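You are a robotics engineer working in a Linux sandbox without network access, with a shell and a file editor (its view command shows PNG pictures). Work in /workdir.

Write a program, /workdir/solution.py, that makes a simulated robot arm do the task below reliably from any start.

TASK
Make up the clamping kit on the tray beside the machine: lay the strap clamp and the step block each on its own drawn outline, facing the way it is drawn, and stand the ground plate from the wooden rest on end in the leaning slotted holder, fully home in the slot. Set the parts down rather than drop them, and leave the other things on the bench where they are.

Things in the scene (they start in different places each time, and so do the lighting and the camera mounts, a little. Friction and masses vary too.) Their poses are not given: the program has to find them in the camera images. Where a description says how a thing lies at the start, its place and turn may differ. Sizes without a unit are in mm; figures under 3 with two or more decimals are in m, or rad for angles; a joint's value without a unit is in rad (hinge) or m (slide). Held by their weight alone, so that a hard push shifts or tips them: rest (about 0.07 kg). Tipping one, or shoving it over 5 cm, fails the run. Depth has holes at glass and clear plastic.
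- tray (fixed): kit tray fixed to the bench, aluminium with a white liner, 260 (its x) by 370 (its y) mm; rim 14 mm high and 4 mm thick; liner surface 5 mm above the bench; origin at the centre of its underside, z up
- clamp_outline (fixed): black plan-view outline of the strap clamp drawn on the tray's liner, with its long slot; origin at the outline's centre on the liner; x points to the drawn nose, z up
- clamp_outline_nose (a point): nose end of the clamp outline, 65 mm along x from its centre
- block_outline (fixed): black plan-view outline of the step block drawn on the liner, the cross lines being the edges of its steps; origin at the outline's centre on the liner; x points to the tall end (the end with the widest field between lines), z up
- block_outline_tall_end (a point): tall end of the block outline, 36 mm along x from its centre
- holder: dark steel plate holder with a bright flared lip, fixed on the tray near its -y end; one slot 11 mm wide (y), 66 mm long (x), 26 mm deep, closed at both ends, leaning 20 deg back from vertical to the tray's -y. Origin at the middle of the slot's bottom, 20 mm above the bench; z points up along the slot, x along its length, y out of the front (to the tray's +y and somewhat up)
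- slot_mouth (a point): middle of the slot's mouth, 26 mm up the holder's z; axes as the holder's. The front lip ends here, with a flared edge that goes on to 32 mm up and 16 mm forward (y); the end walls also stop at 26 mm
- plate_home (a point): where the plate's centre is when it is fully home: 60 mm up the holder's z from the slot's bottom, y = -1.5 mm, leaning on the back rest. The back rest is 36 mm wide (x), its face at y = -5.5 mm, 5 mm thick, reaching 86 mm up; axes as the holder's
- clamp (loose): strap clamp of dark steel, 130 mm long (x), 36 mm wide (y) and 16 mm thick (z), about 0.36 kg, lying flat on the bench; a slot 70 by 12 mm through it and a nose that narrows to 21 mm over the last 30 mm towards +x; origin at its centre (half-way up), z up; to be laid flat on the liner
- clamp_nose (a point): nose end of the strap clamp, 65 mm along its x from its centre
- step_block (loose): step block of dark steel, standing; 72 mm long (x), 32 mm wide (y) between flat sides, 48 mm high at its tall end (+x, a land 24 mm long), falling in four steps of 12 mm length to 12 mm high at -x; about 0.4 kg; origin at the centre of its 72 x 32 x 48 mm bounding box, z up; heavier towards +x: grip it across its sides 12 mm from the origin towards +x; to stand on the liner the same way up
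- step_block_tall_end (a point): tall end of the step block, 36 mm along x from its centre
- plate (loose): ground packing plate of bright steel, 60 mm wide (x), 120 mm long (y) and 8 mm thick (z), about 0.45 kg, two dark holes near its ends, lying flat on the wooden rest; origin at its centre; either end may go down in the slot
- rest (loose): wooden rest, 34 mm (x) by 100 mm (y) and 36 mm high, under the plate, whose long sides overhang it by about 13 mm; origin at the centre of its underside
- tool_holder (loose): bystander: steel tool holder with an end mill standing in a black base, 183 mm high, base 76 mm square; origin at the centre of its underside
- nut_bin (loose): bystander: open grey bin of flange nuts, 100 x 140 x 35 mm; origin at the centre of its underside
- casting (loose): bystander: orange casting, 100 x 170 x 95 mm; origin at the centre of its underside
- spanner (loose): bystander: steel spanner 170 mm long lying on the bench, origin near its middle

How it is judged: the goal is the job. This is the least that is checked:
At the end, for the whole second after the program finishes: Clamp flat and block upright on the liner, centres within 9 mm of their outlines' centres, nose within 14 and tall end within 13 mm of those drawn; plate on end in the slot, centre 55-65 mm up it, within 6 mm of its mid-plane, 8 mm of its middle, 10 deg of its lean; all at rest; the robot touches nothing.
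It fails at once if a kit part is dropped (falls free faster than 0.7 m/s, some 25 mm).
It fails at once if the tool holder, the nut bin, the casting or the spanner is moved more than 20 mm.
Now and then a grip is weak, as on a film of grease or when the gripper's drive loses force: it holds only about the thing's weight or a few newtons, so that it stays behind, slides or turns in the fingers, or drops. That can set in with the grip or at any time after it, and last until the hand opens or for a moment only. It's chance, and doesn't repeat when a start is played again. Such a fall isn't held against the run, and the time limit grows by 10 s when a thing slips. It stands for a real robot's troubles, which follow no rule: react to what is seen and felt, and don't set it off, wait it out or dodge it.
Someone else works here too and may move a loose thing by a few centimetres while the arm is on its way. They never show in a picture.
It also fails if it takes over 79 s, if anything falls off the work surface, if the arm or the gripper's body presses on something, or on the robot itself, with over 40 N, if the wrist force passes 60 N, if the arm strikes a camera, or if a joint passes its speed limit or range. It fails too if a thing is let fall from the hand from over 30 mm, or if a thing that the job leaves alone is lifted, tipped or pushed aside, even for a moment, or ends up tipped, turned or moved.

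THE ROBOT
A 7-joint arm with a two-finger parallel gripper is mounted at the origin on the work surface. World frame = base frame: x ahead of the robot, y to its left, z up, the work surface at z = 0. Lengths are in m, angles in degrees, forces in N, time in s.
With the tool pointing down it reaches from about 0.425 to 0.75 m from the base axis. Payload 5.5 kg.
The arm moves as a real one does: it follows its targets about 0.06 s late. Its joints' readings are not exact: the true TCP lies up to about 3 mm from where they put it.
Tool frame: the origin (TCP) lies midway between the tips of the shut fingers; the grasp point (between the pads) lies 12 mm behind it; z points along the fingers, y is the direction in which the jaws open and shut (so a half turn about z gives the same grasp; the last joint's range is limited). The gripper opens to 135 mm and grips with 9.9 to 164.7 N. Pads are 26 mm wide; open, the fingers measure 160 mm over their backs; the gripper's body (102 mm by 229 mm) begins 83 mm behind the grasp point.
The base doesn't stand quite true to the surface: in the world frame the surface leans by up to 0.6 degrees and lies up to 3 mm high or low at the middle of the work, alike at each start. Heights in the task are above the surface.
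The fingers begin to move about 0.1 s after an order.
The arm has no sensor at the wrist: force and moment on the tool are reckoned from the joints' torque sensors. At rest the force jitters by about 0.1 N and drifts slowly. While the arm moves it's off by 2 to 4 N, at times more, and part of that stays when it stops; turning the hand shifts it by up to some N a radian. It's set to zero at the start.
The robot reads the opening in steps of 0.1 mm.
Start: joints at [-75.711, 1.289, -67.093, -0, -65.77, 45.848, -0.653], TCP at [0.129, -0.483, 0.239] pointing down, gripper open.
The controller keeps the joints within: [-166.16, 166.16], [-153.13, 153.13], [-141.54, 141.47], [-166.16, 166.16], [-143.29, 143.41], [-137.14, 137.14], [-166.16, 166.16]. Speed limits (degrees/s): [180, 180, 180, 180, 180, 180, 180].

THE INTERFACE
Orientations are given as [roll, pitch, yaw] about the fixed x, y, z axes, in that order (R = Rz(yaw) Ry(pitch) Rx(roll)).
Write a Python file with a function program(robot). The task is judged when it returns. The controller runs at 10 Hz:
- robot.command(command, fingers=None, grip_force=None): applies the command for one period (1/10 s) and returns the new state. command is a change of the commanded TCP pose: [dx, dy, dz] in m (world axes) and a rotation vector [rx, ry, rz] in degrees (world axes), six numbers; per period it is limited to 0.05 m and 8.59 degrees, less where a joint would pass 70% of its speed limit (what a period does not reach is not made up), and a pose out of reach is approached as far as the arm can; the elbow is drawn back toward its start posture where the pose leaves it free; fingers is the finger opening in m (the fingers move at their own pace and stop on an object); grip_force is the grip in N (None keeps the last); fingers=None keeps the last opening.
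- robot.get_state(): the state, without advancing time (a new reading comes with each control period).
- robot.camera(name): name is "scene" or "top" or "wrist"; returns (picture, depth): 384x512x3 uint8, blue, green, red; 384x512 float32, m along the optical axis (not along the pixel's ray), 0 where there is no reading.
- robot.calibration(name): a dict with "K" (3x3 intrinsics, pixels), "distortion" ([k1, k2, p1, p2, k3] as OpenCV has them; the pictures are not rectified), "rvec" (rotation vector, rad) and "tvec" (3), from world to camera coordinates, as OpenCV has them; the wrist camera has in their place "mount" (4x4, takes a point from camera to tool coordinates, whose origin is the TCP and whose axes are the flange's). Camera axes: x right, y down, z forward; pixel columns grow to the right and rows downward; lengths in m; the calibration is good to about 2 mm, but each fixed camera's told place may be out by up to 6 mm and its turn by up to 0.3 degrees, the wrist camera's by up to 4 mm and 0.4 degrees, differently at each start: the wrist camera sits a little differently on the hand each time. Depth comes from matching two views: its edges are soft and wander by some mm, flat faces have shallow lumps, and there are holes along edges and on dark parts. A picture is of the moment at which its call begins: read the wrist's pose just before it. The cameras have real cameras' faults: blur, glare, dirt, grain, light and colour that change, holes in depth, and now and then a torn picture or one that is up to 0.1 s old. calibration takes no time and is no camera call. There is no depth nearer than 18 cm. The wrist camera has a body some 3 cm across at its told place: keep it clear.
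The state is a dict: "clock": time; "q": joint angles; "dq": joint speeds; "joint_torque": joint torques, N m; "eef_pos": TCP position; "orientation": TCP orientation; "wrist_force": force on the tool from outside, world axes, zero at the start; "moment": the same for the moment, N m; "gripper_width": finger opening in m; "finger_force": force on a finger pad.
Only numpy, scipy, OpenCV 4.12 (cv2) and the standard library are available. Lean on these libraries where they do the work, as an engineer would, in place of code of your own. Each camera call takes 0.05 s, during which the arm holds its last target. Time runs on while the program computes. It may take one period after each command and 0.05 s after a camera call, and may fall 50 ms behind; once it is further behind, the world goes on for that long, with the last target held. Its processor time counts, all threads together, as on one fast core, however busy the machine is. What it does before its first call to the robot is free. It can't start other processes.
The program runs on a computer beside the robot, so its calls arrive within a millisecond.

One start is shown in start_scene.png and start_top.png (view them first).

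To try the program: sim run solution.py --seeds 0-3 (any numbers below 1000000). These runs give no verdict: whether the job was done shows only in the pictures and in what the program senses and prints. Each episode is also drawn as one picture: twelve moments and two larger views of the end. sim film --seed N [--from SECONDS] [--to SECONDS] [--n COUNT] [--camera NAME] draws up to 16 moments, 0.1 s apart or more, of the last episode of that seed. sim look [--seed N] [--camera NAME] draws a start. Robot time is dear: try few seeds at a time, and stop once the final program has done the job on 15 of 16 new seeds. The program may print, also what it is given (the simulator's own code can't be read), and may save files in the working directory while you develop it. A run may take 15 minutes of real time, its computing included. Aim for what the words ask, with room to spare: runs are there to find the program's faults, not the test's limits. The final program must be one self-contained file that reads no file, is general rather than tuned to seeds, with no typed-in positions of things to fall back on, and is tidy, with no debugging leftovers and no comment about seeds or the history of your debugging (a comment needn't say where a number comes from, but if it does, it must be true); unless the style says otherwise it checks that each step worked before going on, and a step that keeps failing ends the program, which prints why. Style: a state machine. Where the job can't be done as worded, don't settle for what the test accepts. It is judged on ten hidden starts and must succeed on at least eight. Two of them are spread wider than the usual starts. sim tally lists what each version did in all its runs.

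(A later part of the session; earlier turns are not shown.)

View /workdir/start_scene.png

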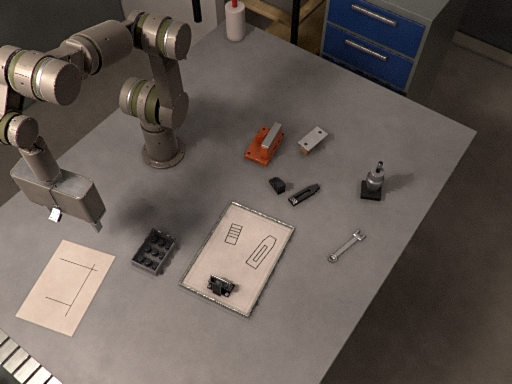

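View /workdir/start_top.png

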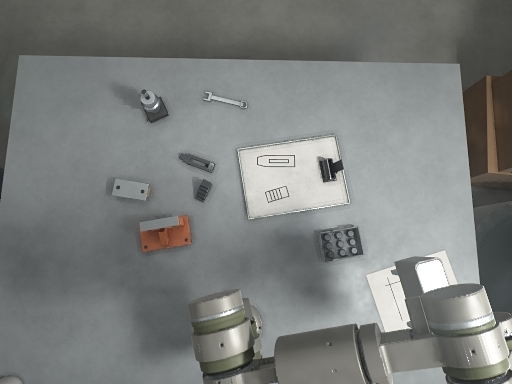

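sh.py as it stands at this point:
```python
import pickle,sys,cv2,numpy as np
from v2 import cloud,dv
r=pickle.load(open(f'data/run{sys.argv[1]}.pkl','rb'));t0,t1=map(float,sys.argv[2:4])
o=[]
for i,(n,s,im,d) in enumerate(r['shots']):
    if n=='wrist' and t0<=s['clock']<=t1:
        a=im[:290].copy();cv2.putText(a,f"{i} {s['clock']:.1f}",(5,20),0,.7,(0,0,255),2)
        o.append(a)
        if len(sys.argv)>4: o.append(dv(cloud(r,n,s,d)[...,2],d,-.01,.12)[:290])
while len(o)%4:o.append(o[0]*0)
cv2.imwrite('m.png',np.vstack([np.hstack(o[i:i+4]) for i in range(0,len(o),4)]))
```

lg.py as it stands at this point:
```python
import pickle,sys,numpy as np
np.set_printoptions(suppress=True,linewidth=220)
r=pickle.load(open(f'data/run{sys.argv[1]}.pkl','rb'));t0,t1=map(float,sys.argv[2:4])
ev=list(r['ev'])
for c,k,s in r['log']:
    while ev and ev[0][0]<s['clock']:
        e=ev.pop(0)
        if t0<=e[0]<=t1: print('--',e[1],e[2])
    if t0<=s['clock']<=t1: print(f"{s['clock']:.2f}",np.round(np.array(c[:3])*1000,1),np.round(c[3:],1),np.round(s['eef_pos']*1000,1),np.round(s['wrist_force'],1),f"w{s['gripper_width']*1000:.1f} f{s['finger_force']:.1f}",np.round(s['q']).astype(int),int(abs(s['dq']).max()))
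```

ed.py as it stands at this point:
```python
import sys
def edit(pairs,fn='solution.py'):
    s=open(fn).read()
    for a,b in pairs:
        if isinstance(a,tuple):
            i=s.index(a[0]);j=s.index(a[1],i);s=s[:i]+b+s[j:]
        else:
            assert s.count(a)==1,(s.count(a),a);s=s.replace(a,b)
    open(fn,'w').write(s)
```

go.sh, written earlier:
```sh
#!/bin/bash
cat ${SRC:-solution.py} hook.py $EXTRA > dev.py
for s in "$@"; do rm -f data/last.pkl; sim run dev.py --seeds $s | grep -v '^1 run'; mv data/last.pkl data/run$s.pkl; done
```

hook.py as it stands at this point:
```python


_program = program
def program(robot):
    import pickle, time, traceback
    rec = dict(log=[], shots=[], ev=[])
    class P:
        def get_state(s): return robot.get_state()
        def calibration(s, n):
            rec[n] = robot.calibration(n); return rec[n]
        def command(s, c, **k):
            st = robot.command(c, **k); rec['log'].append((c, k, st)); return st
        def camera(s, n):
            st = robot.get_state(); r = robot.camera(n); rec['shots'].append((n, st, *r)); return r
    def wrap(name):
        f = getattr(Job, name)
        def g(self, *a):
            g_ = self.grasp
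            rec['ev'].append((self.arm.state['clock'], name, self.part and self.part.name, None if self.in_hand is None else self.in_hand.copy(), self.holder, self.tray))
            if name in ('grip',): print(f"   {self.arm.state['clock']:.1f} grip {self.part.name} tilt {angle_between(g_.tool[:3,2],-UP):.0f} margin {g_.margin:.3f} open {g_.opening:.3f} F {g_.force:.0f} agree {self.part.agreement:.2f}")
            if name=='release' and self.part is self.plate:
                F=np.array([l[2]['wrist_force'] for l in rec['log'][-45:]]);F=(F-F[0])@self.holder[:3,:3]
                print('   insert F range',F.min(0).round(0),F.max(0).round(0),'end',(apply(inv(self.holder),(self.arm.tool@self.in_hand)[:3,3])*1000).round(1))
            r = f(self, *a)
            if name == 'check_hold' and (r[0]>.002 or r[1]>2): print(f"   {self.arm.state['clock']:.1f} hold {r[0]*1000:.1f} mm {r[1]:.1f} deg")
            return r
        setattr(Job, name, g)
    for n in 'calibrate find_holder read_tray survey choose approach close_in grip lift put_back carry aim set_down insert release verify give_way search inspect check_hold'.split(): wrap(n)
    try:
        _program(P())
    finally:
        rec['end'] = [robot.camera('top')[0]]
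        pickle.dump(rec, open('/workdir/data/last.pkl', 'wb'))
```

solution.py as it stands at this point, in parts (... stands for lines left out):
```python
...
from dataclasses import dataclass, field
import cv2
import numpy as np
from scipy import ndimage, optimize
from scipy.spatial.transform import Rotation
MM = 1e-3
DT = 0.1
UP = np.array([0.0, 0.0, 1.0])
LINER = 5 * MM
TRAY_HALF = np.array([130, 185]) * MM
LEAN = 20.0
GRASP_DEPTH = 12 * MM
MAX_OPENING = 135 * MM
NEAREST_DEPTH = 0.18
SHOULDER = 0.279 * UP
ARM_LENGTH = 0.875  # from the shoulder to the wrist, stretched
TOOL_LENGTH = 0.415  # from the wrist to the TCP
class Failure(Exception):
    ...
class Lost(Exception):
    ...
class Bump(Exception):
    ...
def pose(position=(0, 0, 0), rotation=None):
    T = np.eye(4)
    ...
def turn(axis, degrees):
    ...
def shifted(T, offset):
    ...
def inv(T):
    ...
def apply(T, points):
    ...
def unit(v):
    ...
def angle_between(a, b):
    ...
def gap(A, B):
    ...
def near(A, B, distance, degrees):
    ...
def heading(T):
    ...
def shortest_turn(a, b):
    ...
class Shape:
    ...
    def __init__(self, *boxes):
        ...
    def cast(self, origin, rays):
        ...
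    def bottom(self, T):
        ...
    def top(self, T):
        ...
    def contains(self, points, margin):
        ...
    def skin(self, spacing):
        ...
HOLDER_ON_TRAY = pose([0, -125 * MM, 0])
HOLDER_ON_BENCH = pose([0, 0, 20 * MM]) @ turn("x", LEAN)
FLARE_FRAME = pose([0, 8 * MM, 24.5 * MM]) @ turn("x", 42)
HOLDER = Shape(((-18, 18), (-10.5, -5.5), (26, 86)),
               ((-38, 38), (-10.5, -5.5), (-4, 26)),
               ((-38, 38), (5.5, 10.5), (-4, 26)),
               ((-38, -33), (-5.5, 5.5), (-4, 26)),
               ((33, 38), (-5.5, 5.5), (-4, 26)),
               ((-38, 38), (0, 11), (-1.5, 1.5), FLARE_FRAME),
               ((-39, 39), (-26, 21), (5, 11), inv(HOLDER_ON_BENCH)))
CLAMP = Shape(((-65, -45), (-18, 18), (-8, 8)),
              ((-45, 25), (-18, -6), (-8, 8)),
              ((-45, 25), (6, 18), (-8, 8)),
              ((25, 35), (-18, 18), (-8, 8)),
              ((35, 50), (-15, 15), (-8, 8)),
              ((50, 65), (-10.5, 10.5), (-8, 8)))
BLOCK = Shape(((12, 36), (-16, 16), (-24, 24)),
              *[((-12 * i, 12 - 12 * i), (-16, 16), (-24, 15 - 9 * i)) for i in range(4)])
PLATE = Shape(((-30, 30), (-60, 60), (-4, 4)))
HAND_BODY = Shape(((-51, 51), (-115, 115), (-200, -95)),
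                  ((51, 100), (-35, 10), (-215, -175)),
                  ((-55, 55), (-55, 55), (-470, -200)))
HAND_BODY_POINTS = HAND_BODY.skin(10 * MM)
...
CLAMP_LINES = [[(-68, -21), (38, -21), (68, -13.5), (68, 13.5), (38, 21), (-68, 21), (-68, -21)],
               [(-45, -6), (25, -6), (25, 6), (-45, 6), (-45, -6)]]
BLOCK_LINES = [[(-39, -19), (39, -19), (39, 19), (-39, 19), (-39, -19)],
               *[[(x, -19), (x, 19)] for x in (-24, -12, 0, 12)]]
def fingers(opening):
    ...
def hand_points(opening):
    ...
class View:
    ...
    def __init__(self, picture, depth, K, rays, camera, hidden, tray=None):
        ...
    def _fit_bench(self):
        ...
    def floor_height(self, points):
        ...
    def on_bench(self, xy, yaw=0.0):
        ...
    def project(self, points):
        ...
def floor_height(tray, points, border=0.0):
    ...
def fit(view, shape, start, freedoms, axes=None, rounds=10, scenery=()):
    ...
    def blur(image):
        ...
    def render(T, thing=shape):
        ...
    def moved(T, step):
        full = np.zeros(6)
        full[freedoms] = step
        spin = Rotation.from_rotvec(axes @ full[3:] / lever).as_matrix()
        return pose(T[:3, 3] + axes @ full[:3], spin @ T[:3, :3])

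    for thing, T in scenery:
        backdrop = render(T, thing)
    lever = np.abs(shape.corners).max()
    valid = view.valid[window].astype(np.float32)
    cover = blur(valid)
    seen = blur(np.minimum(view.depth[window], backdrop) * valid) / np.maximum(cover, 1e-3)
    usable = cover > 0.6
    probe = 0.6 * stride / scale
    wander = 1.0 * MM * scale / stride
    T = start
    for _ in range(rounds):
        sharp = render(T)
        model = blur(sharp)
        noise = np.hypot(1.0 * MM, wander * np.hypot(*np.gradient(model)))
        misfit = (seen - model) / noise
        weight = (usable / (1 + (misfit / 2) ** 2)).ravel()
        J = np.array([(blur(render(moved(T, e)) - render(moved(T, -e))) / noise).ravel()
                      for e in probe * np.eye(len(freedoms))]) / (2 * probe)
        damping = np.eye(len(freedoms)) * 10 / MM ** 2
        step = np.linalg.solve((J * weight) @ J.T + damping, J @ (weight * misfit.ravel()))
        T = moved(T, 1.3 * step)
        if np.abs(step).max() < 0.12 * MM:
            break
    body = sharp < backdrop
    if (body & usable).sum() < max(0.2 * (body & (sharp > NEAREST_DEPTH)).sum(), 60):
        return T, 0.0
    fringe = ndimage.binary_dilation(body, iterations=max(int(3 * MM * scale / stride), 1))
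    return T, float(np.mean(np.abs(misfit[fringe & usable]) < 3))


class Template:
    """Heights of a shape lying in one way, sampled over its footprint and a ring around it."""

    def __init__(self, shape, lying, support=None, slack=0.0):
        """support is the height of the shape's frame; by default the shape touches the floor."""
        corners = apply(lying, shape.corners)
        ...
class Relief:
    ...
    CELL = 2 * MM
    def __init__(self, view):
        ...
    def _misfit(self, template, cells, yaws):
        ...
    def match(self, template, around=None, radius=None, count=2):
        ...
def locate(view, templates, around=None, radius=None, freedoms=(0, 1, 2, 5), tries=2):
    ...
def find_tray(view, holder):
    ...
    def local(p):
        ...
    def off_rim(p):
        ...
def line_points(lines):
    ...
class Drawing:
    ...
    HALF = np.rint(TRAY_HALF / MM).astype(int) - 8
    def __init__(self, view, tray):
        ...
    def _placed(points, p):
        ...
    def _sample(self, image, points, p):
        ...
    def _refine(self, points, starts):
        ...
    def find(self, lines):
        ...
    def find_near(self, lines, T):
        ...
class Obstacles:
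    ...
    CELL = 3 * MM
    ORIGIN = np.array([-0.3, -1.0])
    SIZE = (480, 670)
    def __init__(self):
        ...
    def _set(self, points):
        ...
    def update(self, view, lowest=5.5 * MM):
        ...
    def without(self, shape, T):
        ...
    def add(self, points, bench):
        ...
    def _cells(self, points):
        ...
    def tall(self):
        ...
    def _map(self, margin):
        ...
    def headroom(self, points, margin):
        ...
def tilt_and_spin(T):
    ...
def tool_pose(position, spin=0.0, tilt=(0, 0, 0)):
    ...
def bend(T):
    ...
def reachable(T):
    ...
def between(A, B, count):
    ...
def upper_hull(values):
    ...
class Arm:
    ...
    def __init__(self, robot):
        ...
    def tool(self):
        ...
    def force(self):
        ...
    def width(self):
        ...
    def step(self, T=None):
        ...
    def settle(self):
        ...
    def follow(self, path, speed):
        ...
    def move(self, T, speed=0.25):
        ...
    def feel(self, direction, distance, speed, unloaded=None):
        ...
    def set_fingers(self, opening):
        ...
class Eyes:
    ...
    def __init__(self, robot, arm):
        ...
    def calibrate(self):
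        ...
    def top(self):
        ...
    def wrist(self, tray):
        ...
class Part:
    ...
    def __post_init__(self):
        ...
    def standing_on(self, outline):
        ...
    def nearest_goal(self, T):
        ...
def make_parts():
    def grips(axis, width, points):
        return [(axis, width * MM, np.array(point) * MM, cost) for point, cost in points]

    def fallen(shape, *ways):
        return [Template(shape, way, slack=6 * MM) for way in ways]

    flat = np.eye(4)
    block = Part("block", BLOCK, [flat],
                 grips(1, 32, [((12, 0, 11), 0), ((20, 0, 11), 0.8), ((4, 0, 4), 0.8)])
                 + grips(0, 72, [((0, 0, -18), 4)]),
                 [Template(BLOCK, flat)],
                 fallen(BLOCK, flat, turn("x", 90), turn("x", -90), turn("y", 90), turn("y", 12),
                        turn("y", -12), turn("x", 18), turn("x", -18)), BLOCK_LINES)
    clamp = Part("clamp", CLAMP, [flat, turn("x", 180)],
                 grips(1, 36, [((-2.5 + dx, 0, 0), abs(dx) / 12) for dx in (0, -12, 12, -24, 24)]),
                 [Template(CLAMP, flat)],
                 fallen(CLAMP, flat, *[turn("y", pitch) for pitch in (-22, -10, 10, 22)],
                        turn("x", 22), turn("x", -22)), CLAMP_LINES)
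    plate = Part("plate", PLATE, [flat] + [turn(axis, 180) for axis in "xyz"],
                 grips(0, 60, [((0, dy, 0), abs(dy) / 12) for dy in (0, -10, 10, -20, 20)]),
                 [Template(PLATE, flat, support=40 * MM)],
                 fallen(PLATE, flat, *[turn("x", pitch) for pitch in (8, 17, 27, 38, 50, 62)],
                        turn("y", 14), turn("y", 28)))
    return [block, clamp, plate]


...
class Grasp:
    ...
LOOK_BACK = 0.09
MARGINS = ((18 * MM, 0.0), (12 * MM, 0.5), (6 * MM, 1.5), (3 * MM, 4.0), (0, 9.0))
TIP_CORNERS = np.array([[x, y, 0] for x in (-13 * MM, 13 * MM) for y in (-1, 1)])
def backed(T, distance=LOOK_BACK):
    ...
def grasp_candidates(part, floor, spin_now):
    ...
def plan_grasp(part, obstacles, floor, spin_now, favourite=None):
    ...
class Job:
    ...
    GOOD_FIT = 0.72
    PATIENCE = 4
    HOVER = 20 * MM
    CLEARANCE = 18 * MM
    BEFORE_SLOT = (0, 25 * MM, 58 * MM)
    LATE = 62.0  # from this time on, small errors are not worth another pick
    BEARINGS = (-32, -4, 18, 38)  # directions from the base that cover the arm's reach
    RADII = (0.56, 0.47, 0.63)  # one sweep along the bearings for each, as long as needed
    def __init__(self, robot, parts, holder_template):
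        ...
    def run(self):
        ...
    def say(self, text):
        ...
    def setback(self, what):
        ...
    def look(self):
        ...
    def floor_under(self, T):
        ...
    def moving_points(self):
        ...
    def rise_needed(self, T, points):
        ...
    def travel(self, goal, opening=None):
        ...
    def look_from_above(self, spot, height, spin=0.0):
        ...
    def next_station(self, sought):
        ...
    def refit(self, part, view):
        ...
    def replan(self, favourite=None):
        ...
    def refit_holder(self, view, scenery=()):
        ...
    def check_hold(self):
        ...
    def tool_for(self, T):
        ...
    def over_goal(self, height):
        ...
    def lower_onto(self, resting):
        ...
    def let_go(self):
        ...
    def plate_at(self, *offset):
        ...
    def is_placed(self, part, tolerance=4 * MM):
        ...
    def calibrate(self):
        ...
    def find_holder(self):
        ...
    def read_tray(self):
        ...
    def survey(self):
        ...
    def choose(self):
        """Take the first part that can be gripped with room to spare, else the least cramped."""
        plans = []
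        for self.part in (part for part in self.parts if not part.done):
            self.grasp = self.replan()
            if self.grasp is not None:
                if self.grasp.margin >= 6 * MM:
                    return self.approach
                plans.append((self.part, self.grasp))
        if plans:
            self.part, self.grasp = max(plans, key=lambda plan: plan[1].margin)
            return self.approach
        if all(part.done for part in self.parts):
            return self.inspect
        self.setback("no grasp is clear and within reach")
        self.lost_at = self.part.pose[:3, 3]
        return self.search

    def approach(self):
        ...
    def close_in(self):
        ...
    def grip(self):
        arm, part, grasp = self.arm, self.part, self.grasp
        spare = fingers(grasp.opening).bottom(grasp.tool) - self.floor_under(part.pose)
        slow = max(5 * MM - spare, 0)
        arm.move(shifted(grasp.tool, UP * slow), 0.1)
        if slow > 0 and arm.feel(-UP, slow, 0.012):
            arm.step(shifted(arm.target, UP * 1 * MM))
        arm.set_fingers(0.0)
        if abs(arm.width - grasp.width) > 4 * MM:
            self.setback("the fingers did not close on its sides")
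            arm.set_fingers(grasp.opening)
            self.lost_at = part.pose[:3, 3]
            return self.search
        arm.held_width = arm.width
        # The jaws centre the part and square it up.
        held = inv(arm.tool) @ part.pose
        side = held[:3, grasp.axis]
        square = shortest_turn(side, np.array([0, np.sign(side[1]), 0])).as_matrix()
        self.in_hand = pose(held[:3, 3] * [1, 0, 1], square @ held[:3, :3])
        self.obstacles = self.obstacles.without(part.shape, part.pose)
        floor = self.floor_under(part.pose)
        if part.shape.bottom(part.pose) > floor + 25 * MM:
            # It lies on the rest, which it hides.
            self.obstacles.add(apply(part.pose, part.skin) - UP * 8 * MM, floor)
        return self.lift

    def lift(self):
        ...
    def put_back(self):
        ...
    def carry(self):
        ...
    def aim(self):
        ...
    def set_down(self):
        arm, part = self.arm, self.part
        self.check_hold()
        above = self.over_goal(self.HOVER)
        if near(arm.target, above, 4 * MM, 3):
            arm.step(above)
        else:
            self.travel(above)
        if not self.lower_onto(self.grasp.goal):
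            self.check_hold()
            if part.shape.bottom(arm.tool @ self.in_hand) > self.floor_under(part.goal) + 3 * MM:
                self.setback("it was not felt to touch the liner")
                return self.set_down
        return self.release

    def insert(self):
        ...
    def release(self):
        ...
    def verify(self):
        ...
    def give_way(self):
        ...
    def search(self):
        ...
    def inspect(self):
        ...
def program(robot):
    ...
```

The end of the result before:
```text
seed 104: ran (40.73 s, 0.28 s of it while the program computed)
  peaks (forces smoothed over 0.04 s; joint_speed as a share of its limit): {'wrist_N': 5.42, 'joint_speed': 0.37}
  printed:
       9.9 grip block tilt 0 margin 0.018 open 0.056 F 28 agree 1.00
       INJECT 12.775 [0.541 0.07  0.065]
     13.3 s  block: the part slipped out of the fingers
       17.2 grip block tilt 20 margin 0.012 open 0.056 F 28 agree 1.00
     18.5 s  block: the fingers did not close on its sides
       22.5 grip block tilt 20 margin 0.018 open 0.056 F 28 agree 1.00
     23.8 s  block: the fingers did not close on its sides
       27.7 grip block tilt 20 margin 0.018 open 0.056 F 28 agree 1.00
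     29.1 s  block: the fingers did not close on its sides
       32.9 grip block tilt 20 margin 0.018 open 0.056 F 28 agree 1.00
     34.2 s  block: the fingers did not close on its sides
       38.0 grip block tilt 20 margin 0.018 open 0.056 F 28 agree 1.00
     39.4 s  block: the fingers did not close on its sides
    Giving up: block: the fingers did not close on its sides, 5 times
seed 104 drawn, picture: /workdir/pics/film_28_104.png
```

```bash
cd /workdir; python3 sh.py 104 13 21 d; python3 lg.py 104 17 19
```

View /workdir/m.png

```text
17.07 [0. 0. 0.] [0. 0. 0.] [ 598.1 -180.9   25.7] [ 0.9 -1.   0.2] w56.0 f0.0 [-32  32 -61  18 -52  45  61] 0
17.18 [0. 0. 0.] [0. 0. 0.] [ 598.6 -180.8   26. ] [ 0.6 -0.5  0.1] w56.0 f0.0 [-32  32 -61  18 -52  45  61] 0
-- grip block
17.32 [ 0.1  0.8 -1.2] [ 0. -0. -0.] [ 598.7 -180.2   25.4] [ 0.5 -0.7 -0.3] w56.0 f0.0 [-32  32 -61  18 -52  45  61] 1
17.43 [ 0.2  2.4 -3.6] [-0.  0. -0.] [ 598.6 -178.5   22.6] [ 0.3 -0.1 -0. ] w56.0 f0.0 [-32  32 -61  18 -52  45  61] 4
17.52 [ 0.1  0.8 -1.2] [-0.  0.  0.] [ 598.4 -176.6   19.9] [ 1.  -0.2  0.1] w56.0 f0.0 [-32  32 -61  18 -52  44  61] 1
17.62 [ 0.   0.  -1.2] [0. 0. 0.] [ 598.6 -176.2   19.1] [ 0.9 -0.3  0.8] w56.0 f0.0 [-32  32 -62  18 -52  44  61] 0
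17.73 [ 0.   0.  -1.2] [0. 0. 0.] [ 598.8 -176.3   18.6] [ 0.6 -0.2  0.6] w56.0 f0.0 [-32  32 -62  18 -52  44  61] 1
17.82 [ 0.   0.  -1.2] [0. 0. 0.] [ 598.9 -176.4   18. ] [ 0.4 -0.2  0.1] w56.0 f0.0 [-32  32 -62  18 -52  44  61] 1
17.93 [ 0.   0.  -1.2] [0. 0. 0.] [ 599.  -176.4   17.4] [ 0.3 -0.1  0.4] w56.0 f0.0 [-32  32 -62  18 -52  44  61] 0
18.02 [0. 0. 0.] [0. 0. 0.] [ 599.1 -176.5   17.1] [ 0.3 -0.3  0.6] w56.0 f0.0 [-32  32 -62  18 -52  44  61] 0
18.12 [0. 0. 0.] [0. 0. 0.] [ 599.1 -176.5   17.2] [ 0.3 -0.2  0.5] w56.0 f0.0 [-32  32 -62  18 -52  44  61] 0
18.23 [0. 0. 0.] [0. 0. 0.] [ 599.2 -176.5   17.1] [ 0.4 -0.2  0.4] w43.6 f0.0 [-32  32 -62  18 -52  44  61] 0
18.32 [0. 0. 0.] [0. 0. 0.] [ 599.3 -176.6   17.1] [-0.1  0.1  1.5] w24.2 f0.0 [-32  32 -62  18 -52  44  61] 0
18.43 [0. 0. 0.] [0. 0. 0.] [ 599.  -176.4   16.1] [0.5 0.4 0.2] w5.5 f0.0 [-32  32 -62  18 -52  44  61] 0
18.52 [0. 0. 0.] [0. 0. 0.] [ 598.8 -176.2   15.4] [0.1 0.3 0.1] w0.7 f0.0 [-32  32 -62  18 -52  44  61] 0
18.62 [0. 0. 0.] [0. 0. 0.] [ 598.7 -176.2   15. ] [0.3 0.4 0.3] w0.4 f0.0 [-32  32 -62  18 -52  44  61] 0
18.73 [0. 0. 0.] [0. 0. 0.] [ 598.7 -176.2   14.7] [0.3 0.3 0.4] w12.9 f0.0 [-32  32 -62  18 -52  44  61] 0
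18.82 [0. 0. 0.] [0. 0. 0.] [ 598.7 -176.2   14.6] [0.2 0.5 0.5] w32.2 f0.0 [-32  32 -62  18 -52  44  61] 0
18.93 [0. 0. 0.] [0. 0. 0.] [ 598.7 -176.2   14.5] [0.3 0.5 0.3] w50.8 f0.0 [-32  32 -62  18 -52  44  61] 0
```

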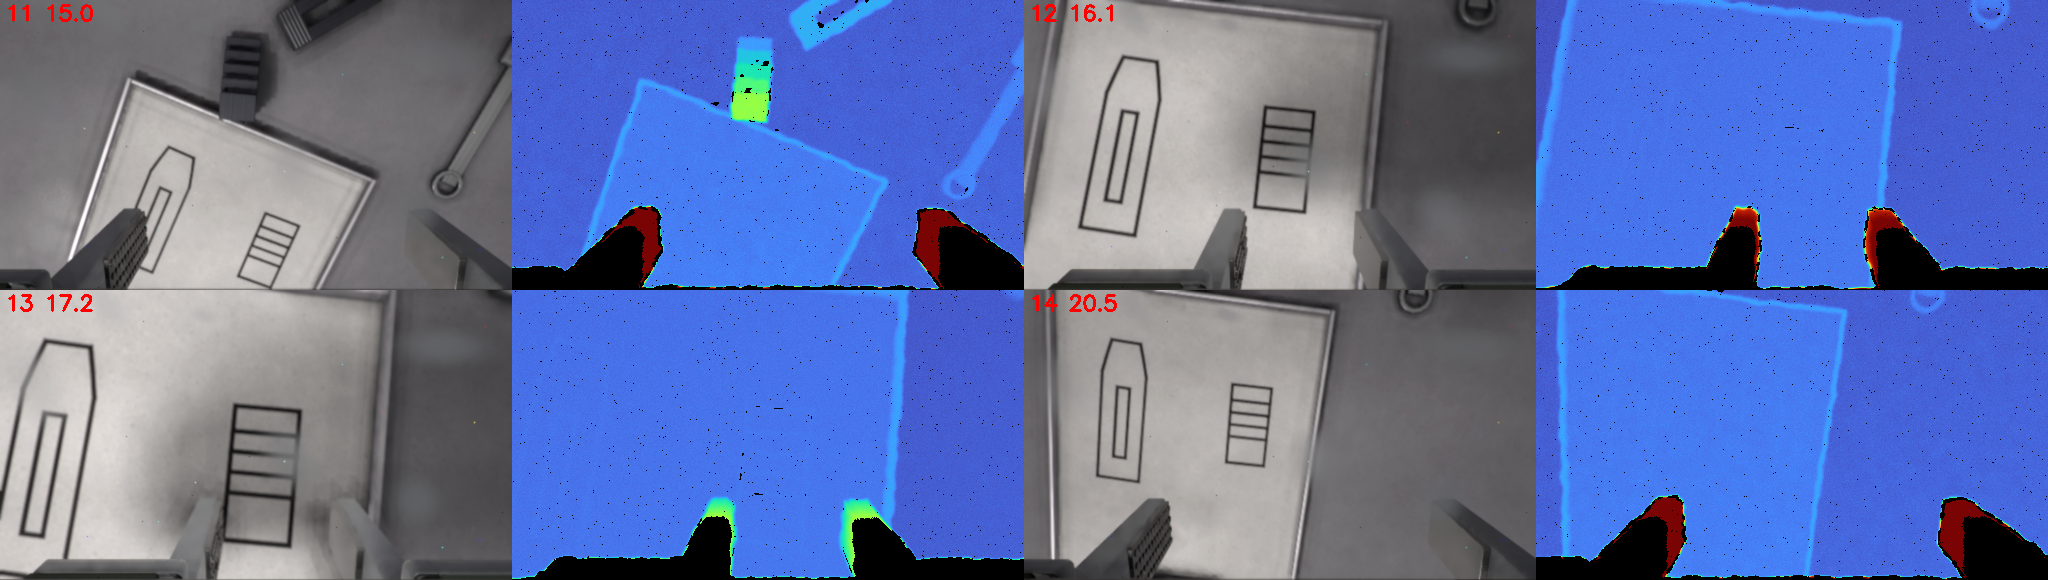

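```bash
cd /workdir; python3 - <<'E'
from ed import edit
edit([
("""    body = sharp < backdrop
    if (body & usable).sum() < max(0.2 * (body & (sharp > NEAREST_DEPTH)).sum(), 60):
        return T, 0.0
""","""    body = sharp < backdrop
    if (body & usable).sum() < max(0.2 * (body & (sharp > NEAREST_DEPTH)).sum(), 60):
        return T, 0.0
    # A shape sunk into the floor would agree with any empty patch of it.
    if shape.bottom(inv(view.on_bench(T[:2, 3])) @ T) < -5 * MM or np.median((backdrop - seen)[body & usable]) < 4 * MM:
        return T, 0.0
"""),
])
E
EXTRA=inject.py ./go.sh 104; echo '{"clamp":12,"plate":32}' > inject.json; EXTRA=inject.py ./go.sh 100;  echo '{"block":13,"plate":14}' > inject.json; EXTRA=inject.py ./go.sh 105
```

```text
seed 104: stopped at 48.95 s: the force at the wrist passed 60 N (48.95 s, 0.57 s of it while the program computed)
  peaks (forces smoothed over 0.04 s; joint_speed as a share of its limit): {'wrist_N': 61.51, 'joint_speed': 0.58}
  printed:
       10.0 grip block tilt 0 margin 0.018 open 0.056 F 28 agree 1.00
       INJECT 12.8833 [0.541 0.071 0.065]
     13.4 s  block: the part slipped out of the fingers
       17.1 grip block tilt 10 margin 0.012 open 0.056 F 28 agree 1.00
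     24.8 s  block is 0.4 mm and 0.3 deg from its outline
       27.1 grip clamp tilt 0 margin 0.018 open 0.060 F 28 agree 1.00
     35.5 s  clamp is 1.0 mm and 0.3 deg from its outline
       38.1 grip plate tilt 20 margin 0.018 open 0.084 F 28 agree 1.00
       INJECT 42.65 [ 0.484 -0.188  0.13 ]
     43.1 s  plate: the part slipped out of the fingers
       47.6 grip plate tilt 20 margin 0.018 open 0.084 F 28 agree 1.00
seed 104 drawn, picture: /workdir/pics/film_29_104.png
seed 100: ran (58.66 s, 1.81 s of it while the program computed)
  peaks (forces smoothed over 0.04 s; joint_speed as a share of its limit): {'wrist_N': 12.12, 'joint_speed': 0.47}
  printed:
       10.4 grip block tilt 0 margin 0.018 open 0.056 F 28 agree 1.00
       12.3 hold 19.6 mm 0.2 deg
     12.3 s  block: it slides in the fingers
       14.7 grip block tilt 0 margin 0.018 open 0.056 F 28 agree 1.00
     23.3 s  block is 0.6 mm and 0.1 deg from its outline
       26.7 grip clamp tilt 0 margin 0.018 open 0.060 F 28 agree 1.00
       INJECT 29.9167 [ 0.55  -0.032  0.043]
     30.4 s  clamp: the part slipped out of the fingers
       34.4 grip clamp tilt 1 margin 0.012 open 0.060 F 42 agree 1.00
     41.9 s  clamp is 0.4 mm and 0.4 deg from its outline
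       44.5 grip plate tilt 30 margin 0.012 open 0.084 F 28 agree 1.00
       INJECT 49.6917 [ 0.509 -0.425  0.143]
     50.2 s  plate: the part slipped out of the fingers
     54.1 s  plate: no grasp is clear and within reach
     55.5 s  plate: no grasp is clear and within reach
     56.2 s  plate: no grasp is clear and within reach
     56.7 s  plate: no grasp is clear and within reach
     57.1 s  plate: no grasp is clear and within reach
    Giving up: plate: no grasp is clear and within reach, 5 times
seed 100 drawn, picture: /workdir/pics/film_30_100.png
seed 105: ran (57.02 s, 0.97 s of it while the program computed)
  peaks (forces smoothed over 0.04 s; joint_speed as a share of its limit): {'wrist_N': 53.43, 'joint_speed': 0.45}; upsets: ['clamp was moved 29 mm at 9.7 s']
  printed:
       11.1 grip block tilt 0 margin 0.018 open 0.056 F 28 agree 1.00
       INJECT 14.375 [ 0.511 -0.059  0.068]
     14.9 s  block: the part slipped out of the fingers
       18.5 grip block tilt 0 margin 0.018 open 0.056 F 28 agree 1.00
     25.2 s  block is 0.9 mm and 0.5 deg from its outline
       29.3 grip clamp tilt 0 margin 0.018 open 0.060 F 28 agree 1.00
     37.2 s  clamp is 1.3 mm and 0.2 deg from its outline
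       41.0 grip plate tilt 30 margin 0.018 open 0.084 F 28 agree 1.00
       INJECT 44.3917 [0.483 0.19  0.091]
     44.9 s  plate: the part slipped out of the fingers
       49.7 grip plate tilt 30 margin 0.000 open 0.072 F 51 agree 1.00
     51.3 s  plate: the fingers did not close on its sides
     53.5 s  plate: no grasp is clear and within reach
     54.2 s  plate: no grasp is clear and within reach
     54.7 s  plate: no grasp is clear and within reach
     55.1 s  plate: no grasp is clear and within reach
     55.5 s  plate: no grasp is clear and within reach
    Giving up: plate: no grasp is clear and within reach, 5 times
seed 105 drawn, picture: /workdir/pics/film_31_105.png
mv: cannot stat 'data/last.pkl': No such file or directory
```

```bash
cd /workdir; python3 sh.py 100 50 55 d; cp m.png m1.png; python3 sh.py 105 45 54 d; cp m.png m2.png;  python3 lg.py 105 49.5 51.6; sim film --seed 104 --from 42.6 --to 49 --n 12 --camera wrist
```

View /workdir/m1.png

View /workdir/m2.png

View /workdir/pics/film_29_104.png

```text
49.52 [0. 0. 0.] [0. 0. 0.] [533.7 149.3  26.1] [ 0.4 -1.5 -0.8] w72.1 f0.0 [ 14  51 -39   1 -47  74   3] 1
49.62 [0. 0. 0.] [0. 0. 0.] [534.1 149.4  26.8] [ 0.2 -1.5 -0.5] w72.1 f0.0 [ 14  51 -39   1 -47  74   3] 1
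49.72 [0. 0. 0.] [0. 0. 0.] [534.2 149.4  27.2] [-0.1 -1.4 -0.5] w72.1 f0.0 [ 14  50 -39   1 -47  74   3] 0
-- grip plate
49.87 [-0.7 -0.1 -1. ] [0. 0. 0.] [534.5 149.5  27.2] [ 0.1 -1.5 -0.3] w72.1 f0.0 [ 14  50 -39   1 -47  74   3] 2
49.97 [-2.  -0.4 -3. ] [0. 0. 0.] [533.3 149.2  25.2] [-0.2 -1.9  0.4] w72.1 f0.0 [ 14  50 -39   1 -47  74   3] 7
50.07 [-3.3 -0.7 -5.1] [-0.  0. -0.] [530.4 148.6  21. ] [-0.4 -1.8  1.6] w72.1 f0.0 [ 14  50 -40   1 -47  73   3] 11
50.17 [-2.  -0.4 -3. ] [0. 0. 0.] [527.4 147.9  16.6] [-0.4 -1.7  1. ] w72.1 f0.0 [ 14  49 -41   1 -48  72   3] 7
50.27 [-0.7 -0.1 -1. ] [0. 0. 0.] [526.1 147.6  14.6] [-1.2 -1.3  0.5] w72.1 f0.0 [ 14  49 -42   1 -48  71   3] 2
50.37 [ 0.  0. -1.] [0. 0. 0.] [526.  147.6  14. ] [-1.  -1.   0.3] w72.1 f0.0 [ 14  49 -42   1 -48  71   3] 1
50.47 [ 0.  0. -1.] [0. 0. 0.] [526.4 147.7  13.6] [-0.7 -1.4  0.5] w72.1 f0.0 [ 14  49 -42   1 -48  71   3] 1
50.57 [ 0.  0. -1.] [0. 0. 0.] [526.6 148.2  13.2] [-0.7 -1.3  0.7] w72.1 f0.0 [ 14  49 -42   1 -48  71   3] 1
50.67 [0. 0. 0.] [0. 0. 0.] [526.6 148.3  13. ] [-0.6 -1.4  0.7] w72.1 f0.0 [ 14  49 -42   1 -48  71   3] 0
50.77 [0. 0. 0.] [0. 0. 0.] [526.4 148.2  13. ] [-0.6 -1.5  0.8] w72.1 f0.0 [ 14  49 -42   1 -48  71   3] 0
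50.87 [0. 0. 0.] [0. 0. 0.] [526.2 148.2  13. ] [-0.3 -1.8  0.6] w59.5 f0.2 [ 14  49 -42   1 -48  71   3] 0
50.97 [0. 0. 0.] [0. 0. 0.] [525.5 148.   13.5] [ 5.9 -0.7 48. ] w40.7 f23.8 [ 14  49 -42   1 -48  71   3] 1
51.07 [0. 0. 0.] [0. 0. 0.] [524.7 147.9  13.7] [ 2.8  4.4 52.9] w20.8 f26.4 [ 14  49 -42   1 -48  71   3] 0
51.17 [0. 0. 0.] [0. 0. 0.] [524.3 147.7  13.8] [ 2.5  1.8 48.1] w4.1 f24.0 [ 14  49 -42   1 -48  71   3] 0
51.27 [0. 0. 0.] [0. 0. 0.] [524.2 147.7  13.8] [ 3.4  1.8 46.8] w1.0 f23.4 [ 14  49 -42   1 -48  71   3] 0
51.37 [0. 0. 0.] [0. 0. 0.] [524.2 147.7  13.8] [ 4.8  1.7 46.1] w0.7 f23.0 [ 14  49 -42   1 -48  71   3] 0
51.47 [0. 0. 0.] [0. 0. 0.] [523.8 147.5  13.9] [ 3.2 -5.4 41.5] w12.7 f20.9 [ 14  49 -42   1 -48  71   3] 0
51.57 [0. 0. 0.] [0. 0. 0.] [523.2 147.4  14. ] [ 1.4 -8.4 36.7] w31.9 f18.4 [ 14  49 -42   1 -48  71   3] 0
picture: /workdir/pics/part_0_104.png
```

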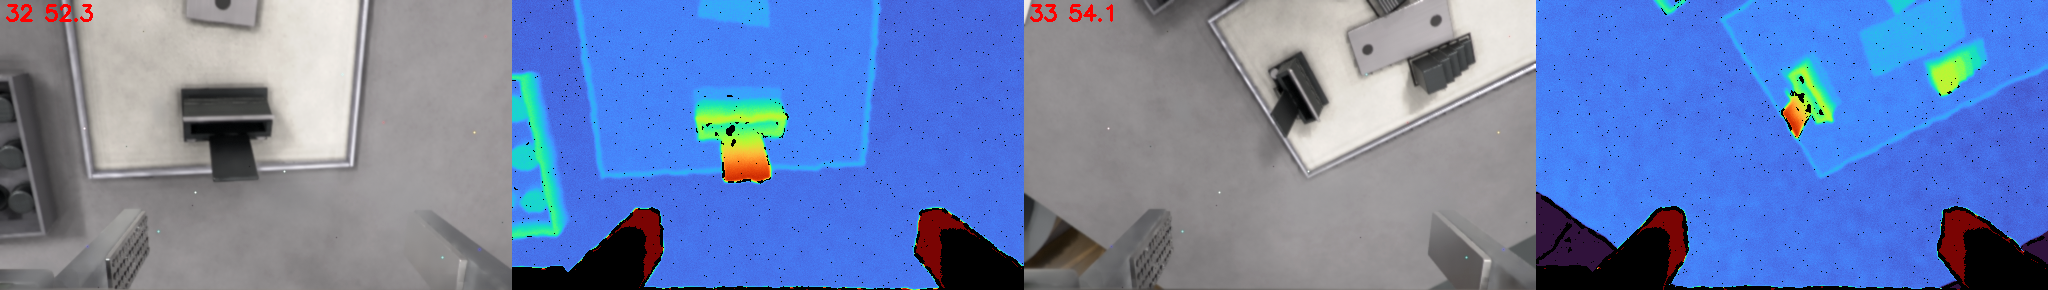

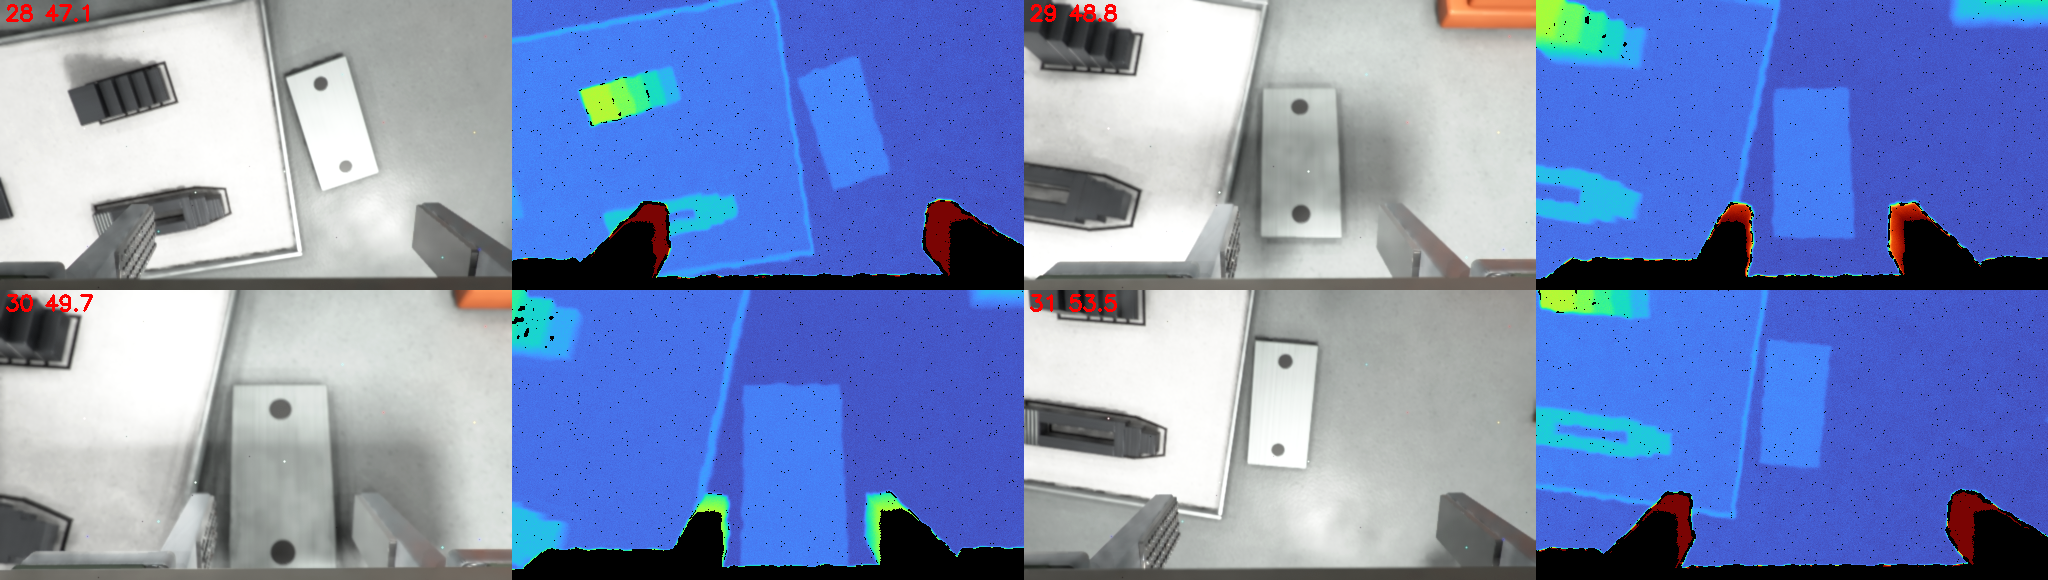

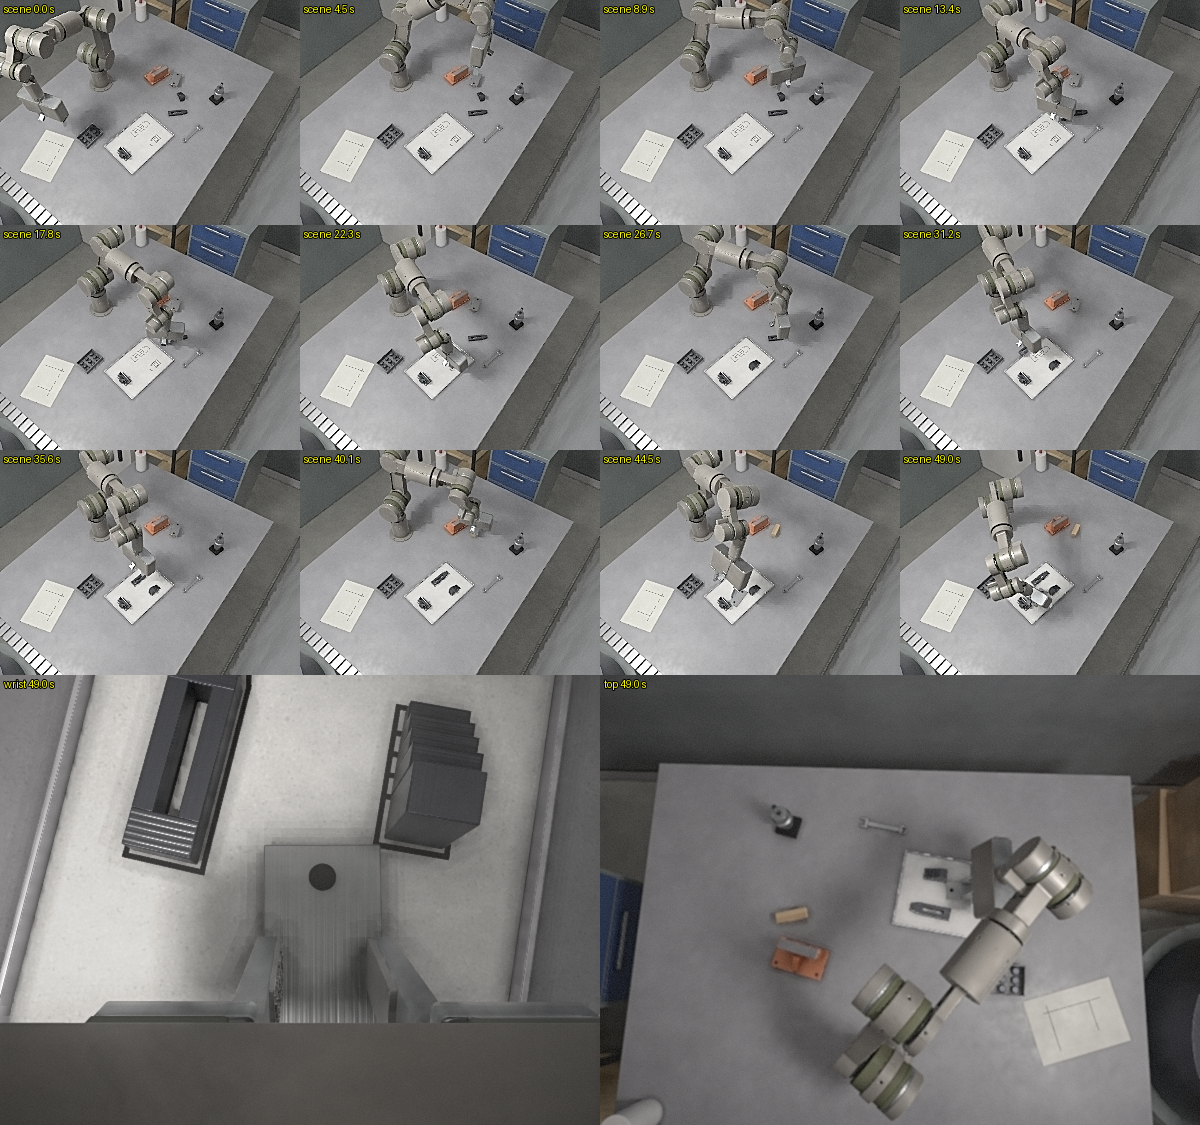

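```bash
cd /workdir; python3 - <<'E'
from ed import edit
edit([
(("        spare = fingers(grasp.opening).bottom","        arm.set_fingers(0.0)"),'''        floor = self.floor_under(part.pose)
        spare = fingers(grasp.opening).bottom(grasp.tool) - floor
        if spare > 6 * MM:
            arm.move(grasp.tool, 0.1)
        else:
            # Little of the part stands above the fingertips, so they feel for the surface first.
            arm.move(shifted(grasp.tool, UP * (3 * MM - spare)), 0.1)
            if arm.feel(-UP, 12 * MM, 0.014):
                arm.step(shifted(arm.target, UP * 1.2 * MM))
'''),
("""        floor = self.floor_under(part.pose)
        if part.shape.bottom""","        if part.shape.bottom"),
("return [block, clamp, plate]","return [plate, block, clamp]"),
("for dy in (0, -10, 10, -20, 20)]","for dy in range(-40, 41, 10)]"),
("                if self.grasp.margin >= 6 * MM:","                if self.grasp.margin >= 12 * MM:"),
])
s=open('hook.py').read()
s=s.replace("    try:\n        _program(P())","""    _feel=Arm.feel
    def feel(self,d,dist,*a):
        r=_feel(self,d,dist,*a); j=rec['job']
        if self.held_width is None: print(f"   touch {r} tips {1000*(fingers(self.width).bottom(self.tool)-j.floor_under(j.part.pose)):.1f}")
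        return r
    Arm.feel=feel
    try:
        _program(P())""").replace("            g_ = self.grasp\n","            g_ = self.grasp; rec['job']=self\n").replace("        rec['end']","        rec.pop('job',0)\n        rec['end']")
open('hook.py','w').write(s)
E
echo '{"plate":25}' > inject.json; EXTRA=inject.py ./go.sh 104; echo '{"plate":32}' > inject.json; EXTRA=inject.py ./go.sh 100;  echo '{"clamp":8,"plate":17}' > inject.json; EXTRA=inject.py ./go.sh 105
```

```text
seed 104: ran (60.57 s, 0.52 s of it while the program computed)
  peaks (forces smoothed over 0.04 s; joint_speed as a share of its limit): {'wrist_N': 21.34, 'joint_speed': 0.51}
  printed:
       10.5 grip plate tilt 20 margin 0.018 open 0.084 F 28 agree 1.00
       INJECT 15.025 [ 0.484 -0.188  0.129]
     15.5 s  plate: the part slipped out of the fingers
       19.9 grip plate tilt 20 margin 0.018 open 0.084 F 28 agree 1.00
       touch True tips -2.7
       insert F range [-1. -0. -2.] [ 2.  3. 18.] end [ 0.5  0.4 60.2]
     29.9 s  plate is 0.4 along, -0.8 across, -0.7 mm up the slot and 1.4 deg from home
       32.9 grip block tilt 0 margin 0.018 open 0.056 F 28 agree 1.00
     41.3 s  block is 0.6 mm and 0.5 deg from its outline
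       43.7 grip clamp tilt 0 margin 0.018 open 0.060 F 28 agree 1.00
       touch True tips -2.0
     46.1 s  clamp: the part slipped out of the fingers
       48.4 grip clamp tilt 0 margin 0.018 open 0.060 F 28 agree 1.00
       touch True tips -2.4
       53.3 hold 5.4 mm 0.6 deg
     57.2 s  clamp is 0.9 mm and 0.3 deg from its outline
     59.2 s  plate is 0.4 along, -0.5 across, -0.5 mm up the slot and 1.7 deg from home
     59.2 s  block is 0.6 mm and 1.1 deg from its outline
     59.2 s  clamp is 0.2 mm and 0.2 deg from its outline
     59.2 s  the kit is complete
seed 104 drawn, picture: /workdir/pics/film_32_104.png
seed 100: ran (63.06 s, 0.56 s of it while the program computed)
  peaks (forces smoothed over 0.04 s; joint_speed as a share of its limit): {'wrist_N': 28.85, 'joint_speed': 0.49}
  printed:
       11.2 grip plate tilt 40 margin 0.012 open 0.084 F 28 agree 1.00
       INJECT 16.4833 [ 0.509 -0.423  0.142]
     17.0 s  plate: the part slipped out of the fingers
       21.1 grip plate tilt 30 margin 0.018 open 0.084 F 28 agree 1.00
       touch True tips -2.3
     23.4 s  plate: the part slipped out of the fingers
       26.0 grip plate tilt 30 margin 0.018 open 0.084 F 28 agree 1.00
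       touch True tips -1.9
       insert F range [-2. -2. -1.] [ 1.  1. 14.] end [ 0.1  0.2 60.4]
     36.1 s  plate is 0.3 along, -0.5 across, 0.0 mm up the slot and 1.5 deg from home
       39.1 grip block tilt 0 margin 0.018 open 0.056 F 28 agree 1.00
     47.7 s  block is 0.5 mm and 0.1 deg from its outline
       50.3 grip clamp tilt 0 margin 0.018 open 0.060 F 42 agree 1.00
       touch True tips -1.6
       56.7 hold 5.5 mm 7.4 deg
     59.9 s  clamp is 0.2 mm and 0.5 deg from its outline
     61.7 s  plate is 0.5 along, -0.9 across, -0.3 mm up the slot and 1.8 deg from home
     61.7 s  block is 0.1 mm and 1.0 deg from its outline
     61.7 s  clamp is 0.8 mm and 0.3 deg from its outline
     61.7 s  the kit is complete
seed 100 drawn, picture: /workdir/pics/film_33_100.png
seed 105: ran (63.77 s, 0.77 s of it while the program computed)
  peaks (forces smoothed over 0.04 s; joint_speed as a share of its limit): {'wrist_N': 22.7, 'joint_speed': 0.39}; upsets: ['clamp was moved 29 mm at 13.8 s']
  printed:
       11.5 grip plate tilt 30 margin 0.018 open 0.084 F 28 agree 1.00
       INJECT 15.1583 [0.487 0.121 0.101]
     15.7 s  plate: the part slipped out of the fingers
       20.6 grip plate tilt 40 margin 0.012 open 0.072 F 28 agree 1.00
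       touch True tips -1.6
       insert F range [-2. -2. -1.] [ 1.  0. 11.] end [ 0.1  0.7 61.1]
     30.5 s  plate is 0.3 along, -0.7 across, -0.8 mm up the slot and 1.3 deg from home
       33.2 grip block tilt 0 margin 0.018 open 0.056 F 28 agree 1.00
       37.1 hold 4.6 mm 3.6 deg
     41.0 s  block is 0.7 mm and 0.8 deg from its outline
       45.2 grip clamp tilt 0 margin 0.018 open 0.060 F 28 agree 1.00
       touch True tips -2.3
       INJECT 48.5583 [0.612 0.13  0.04 ]
     49.1 s  clamp: the part slipped out of the fingers
       53.1 grip clamp tilt 10 margin 0.006 open 0.060 F 42 agree 1.00
     60.1 s  clamp is 1.3 mm and 0.1 deg from its outline
     62.4 s  plate is 0.9 along, -1.1 across, -0.7 mm up the slot and 1.6 deg from home
     62.4 s  block is 1.3 mm and 1.2 deg from its outline
     62.4 s  clamp is 2.8 mm and 0.5 deg from its outline
     62.4 s  the kit is complete
seed 105 drawn, picture: /workdir/pics/film_34_105.png
```

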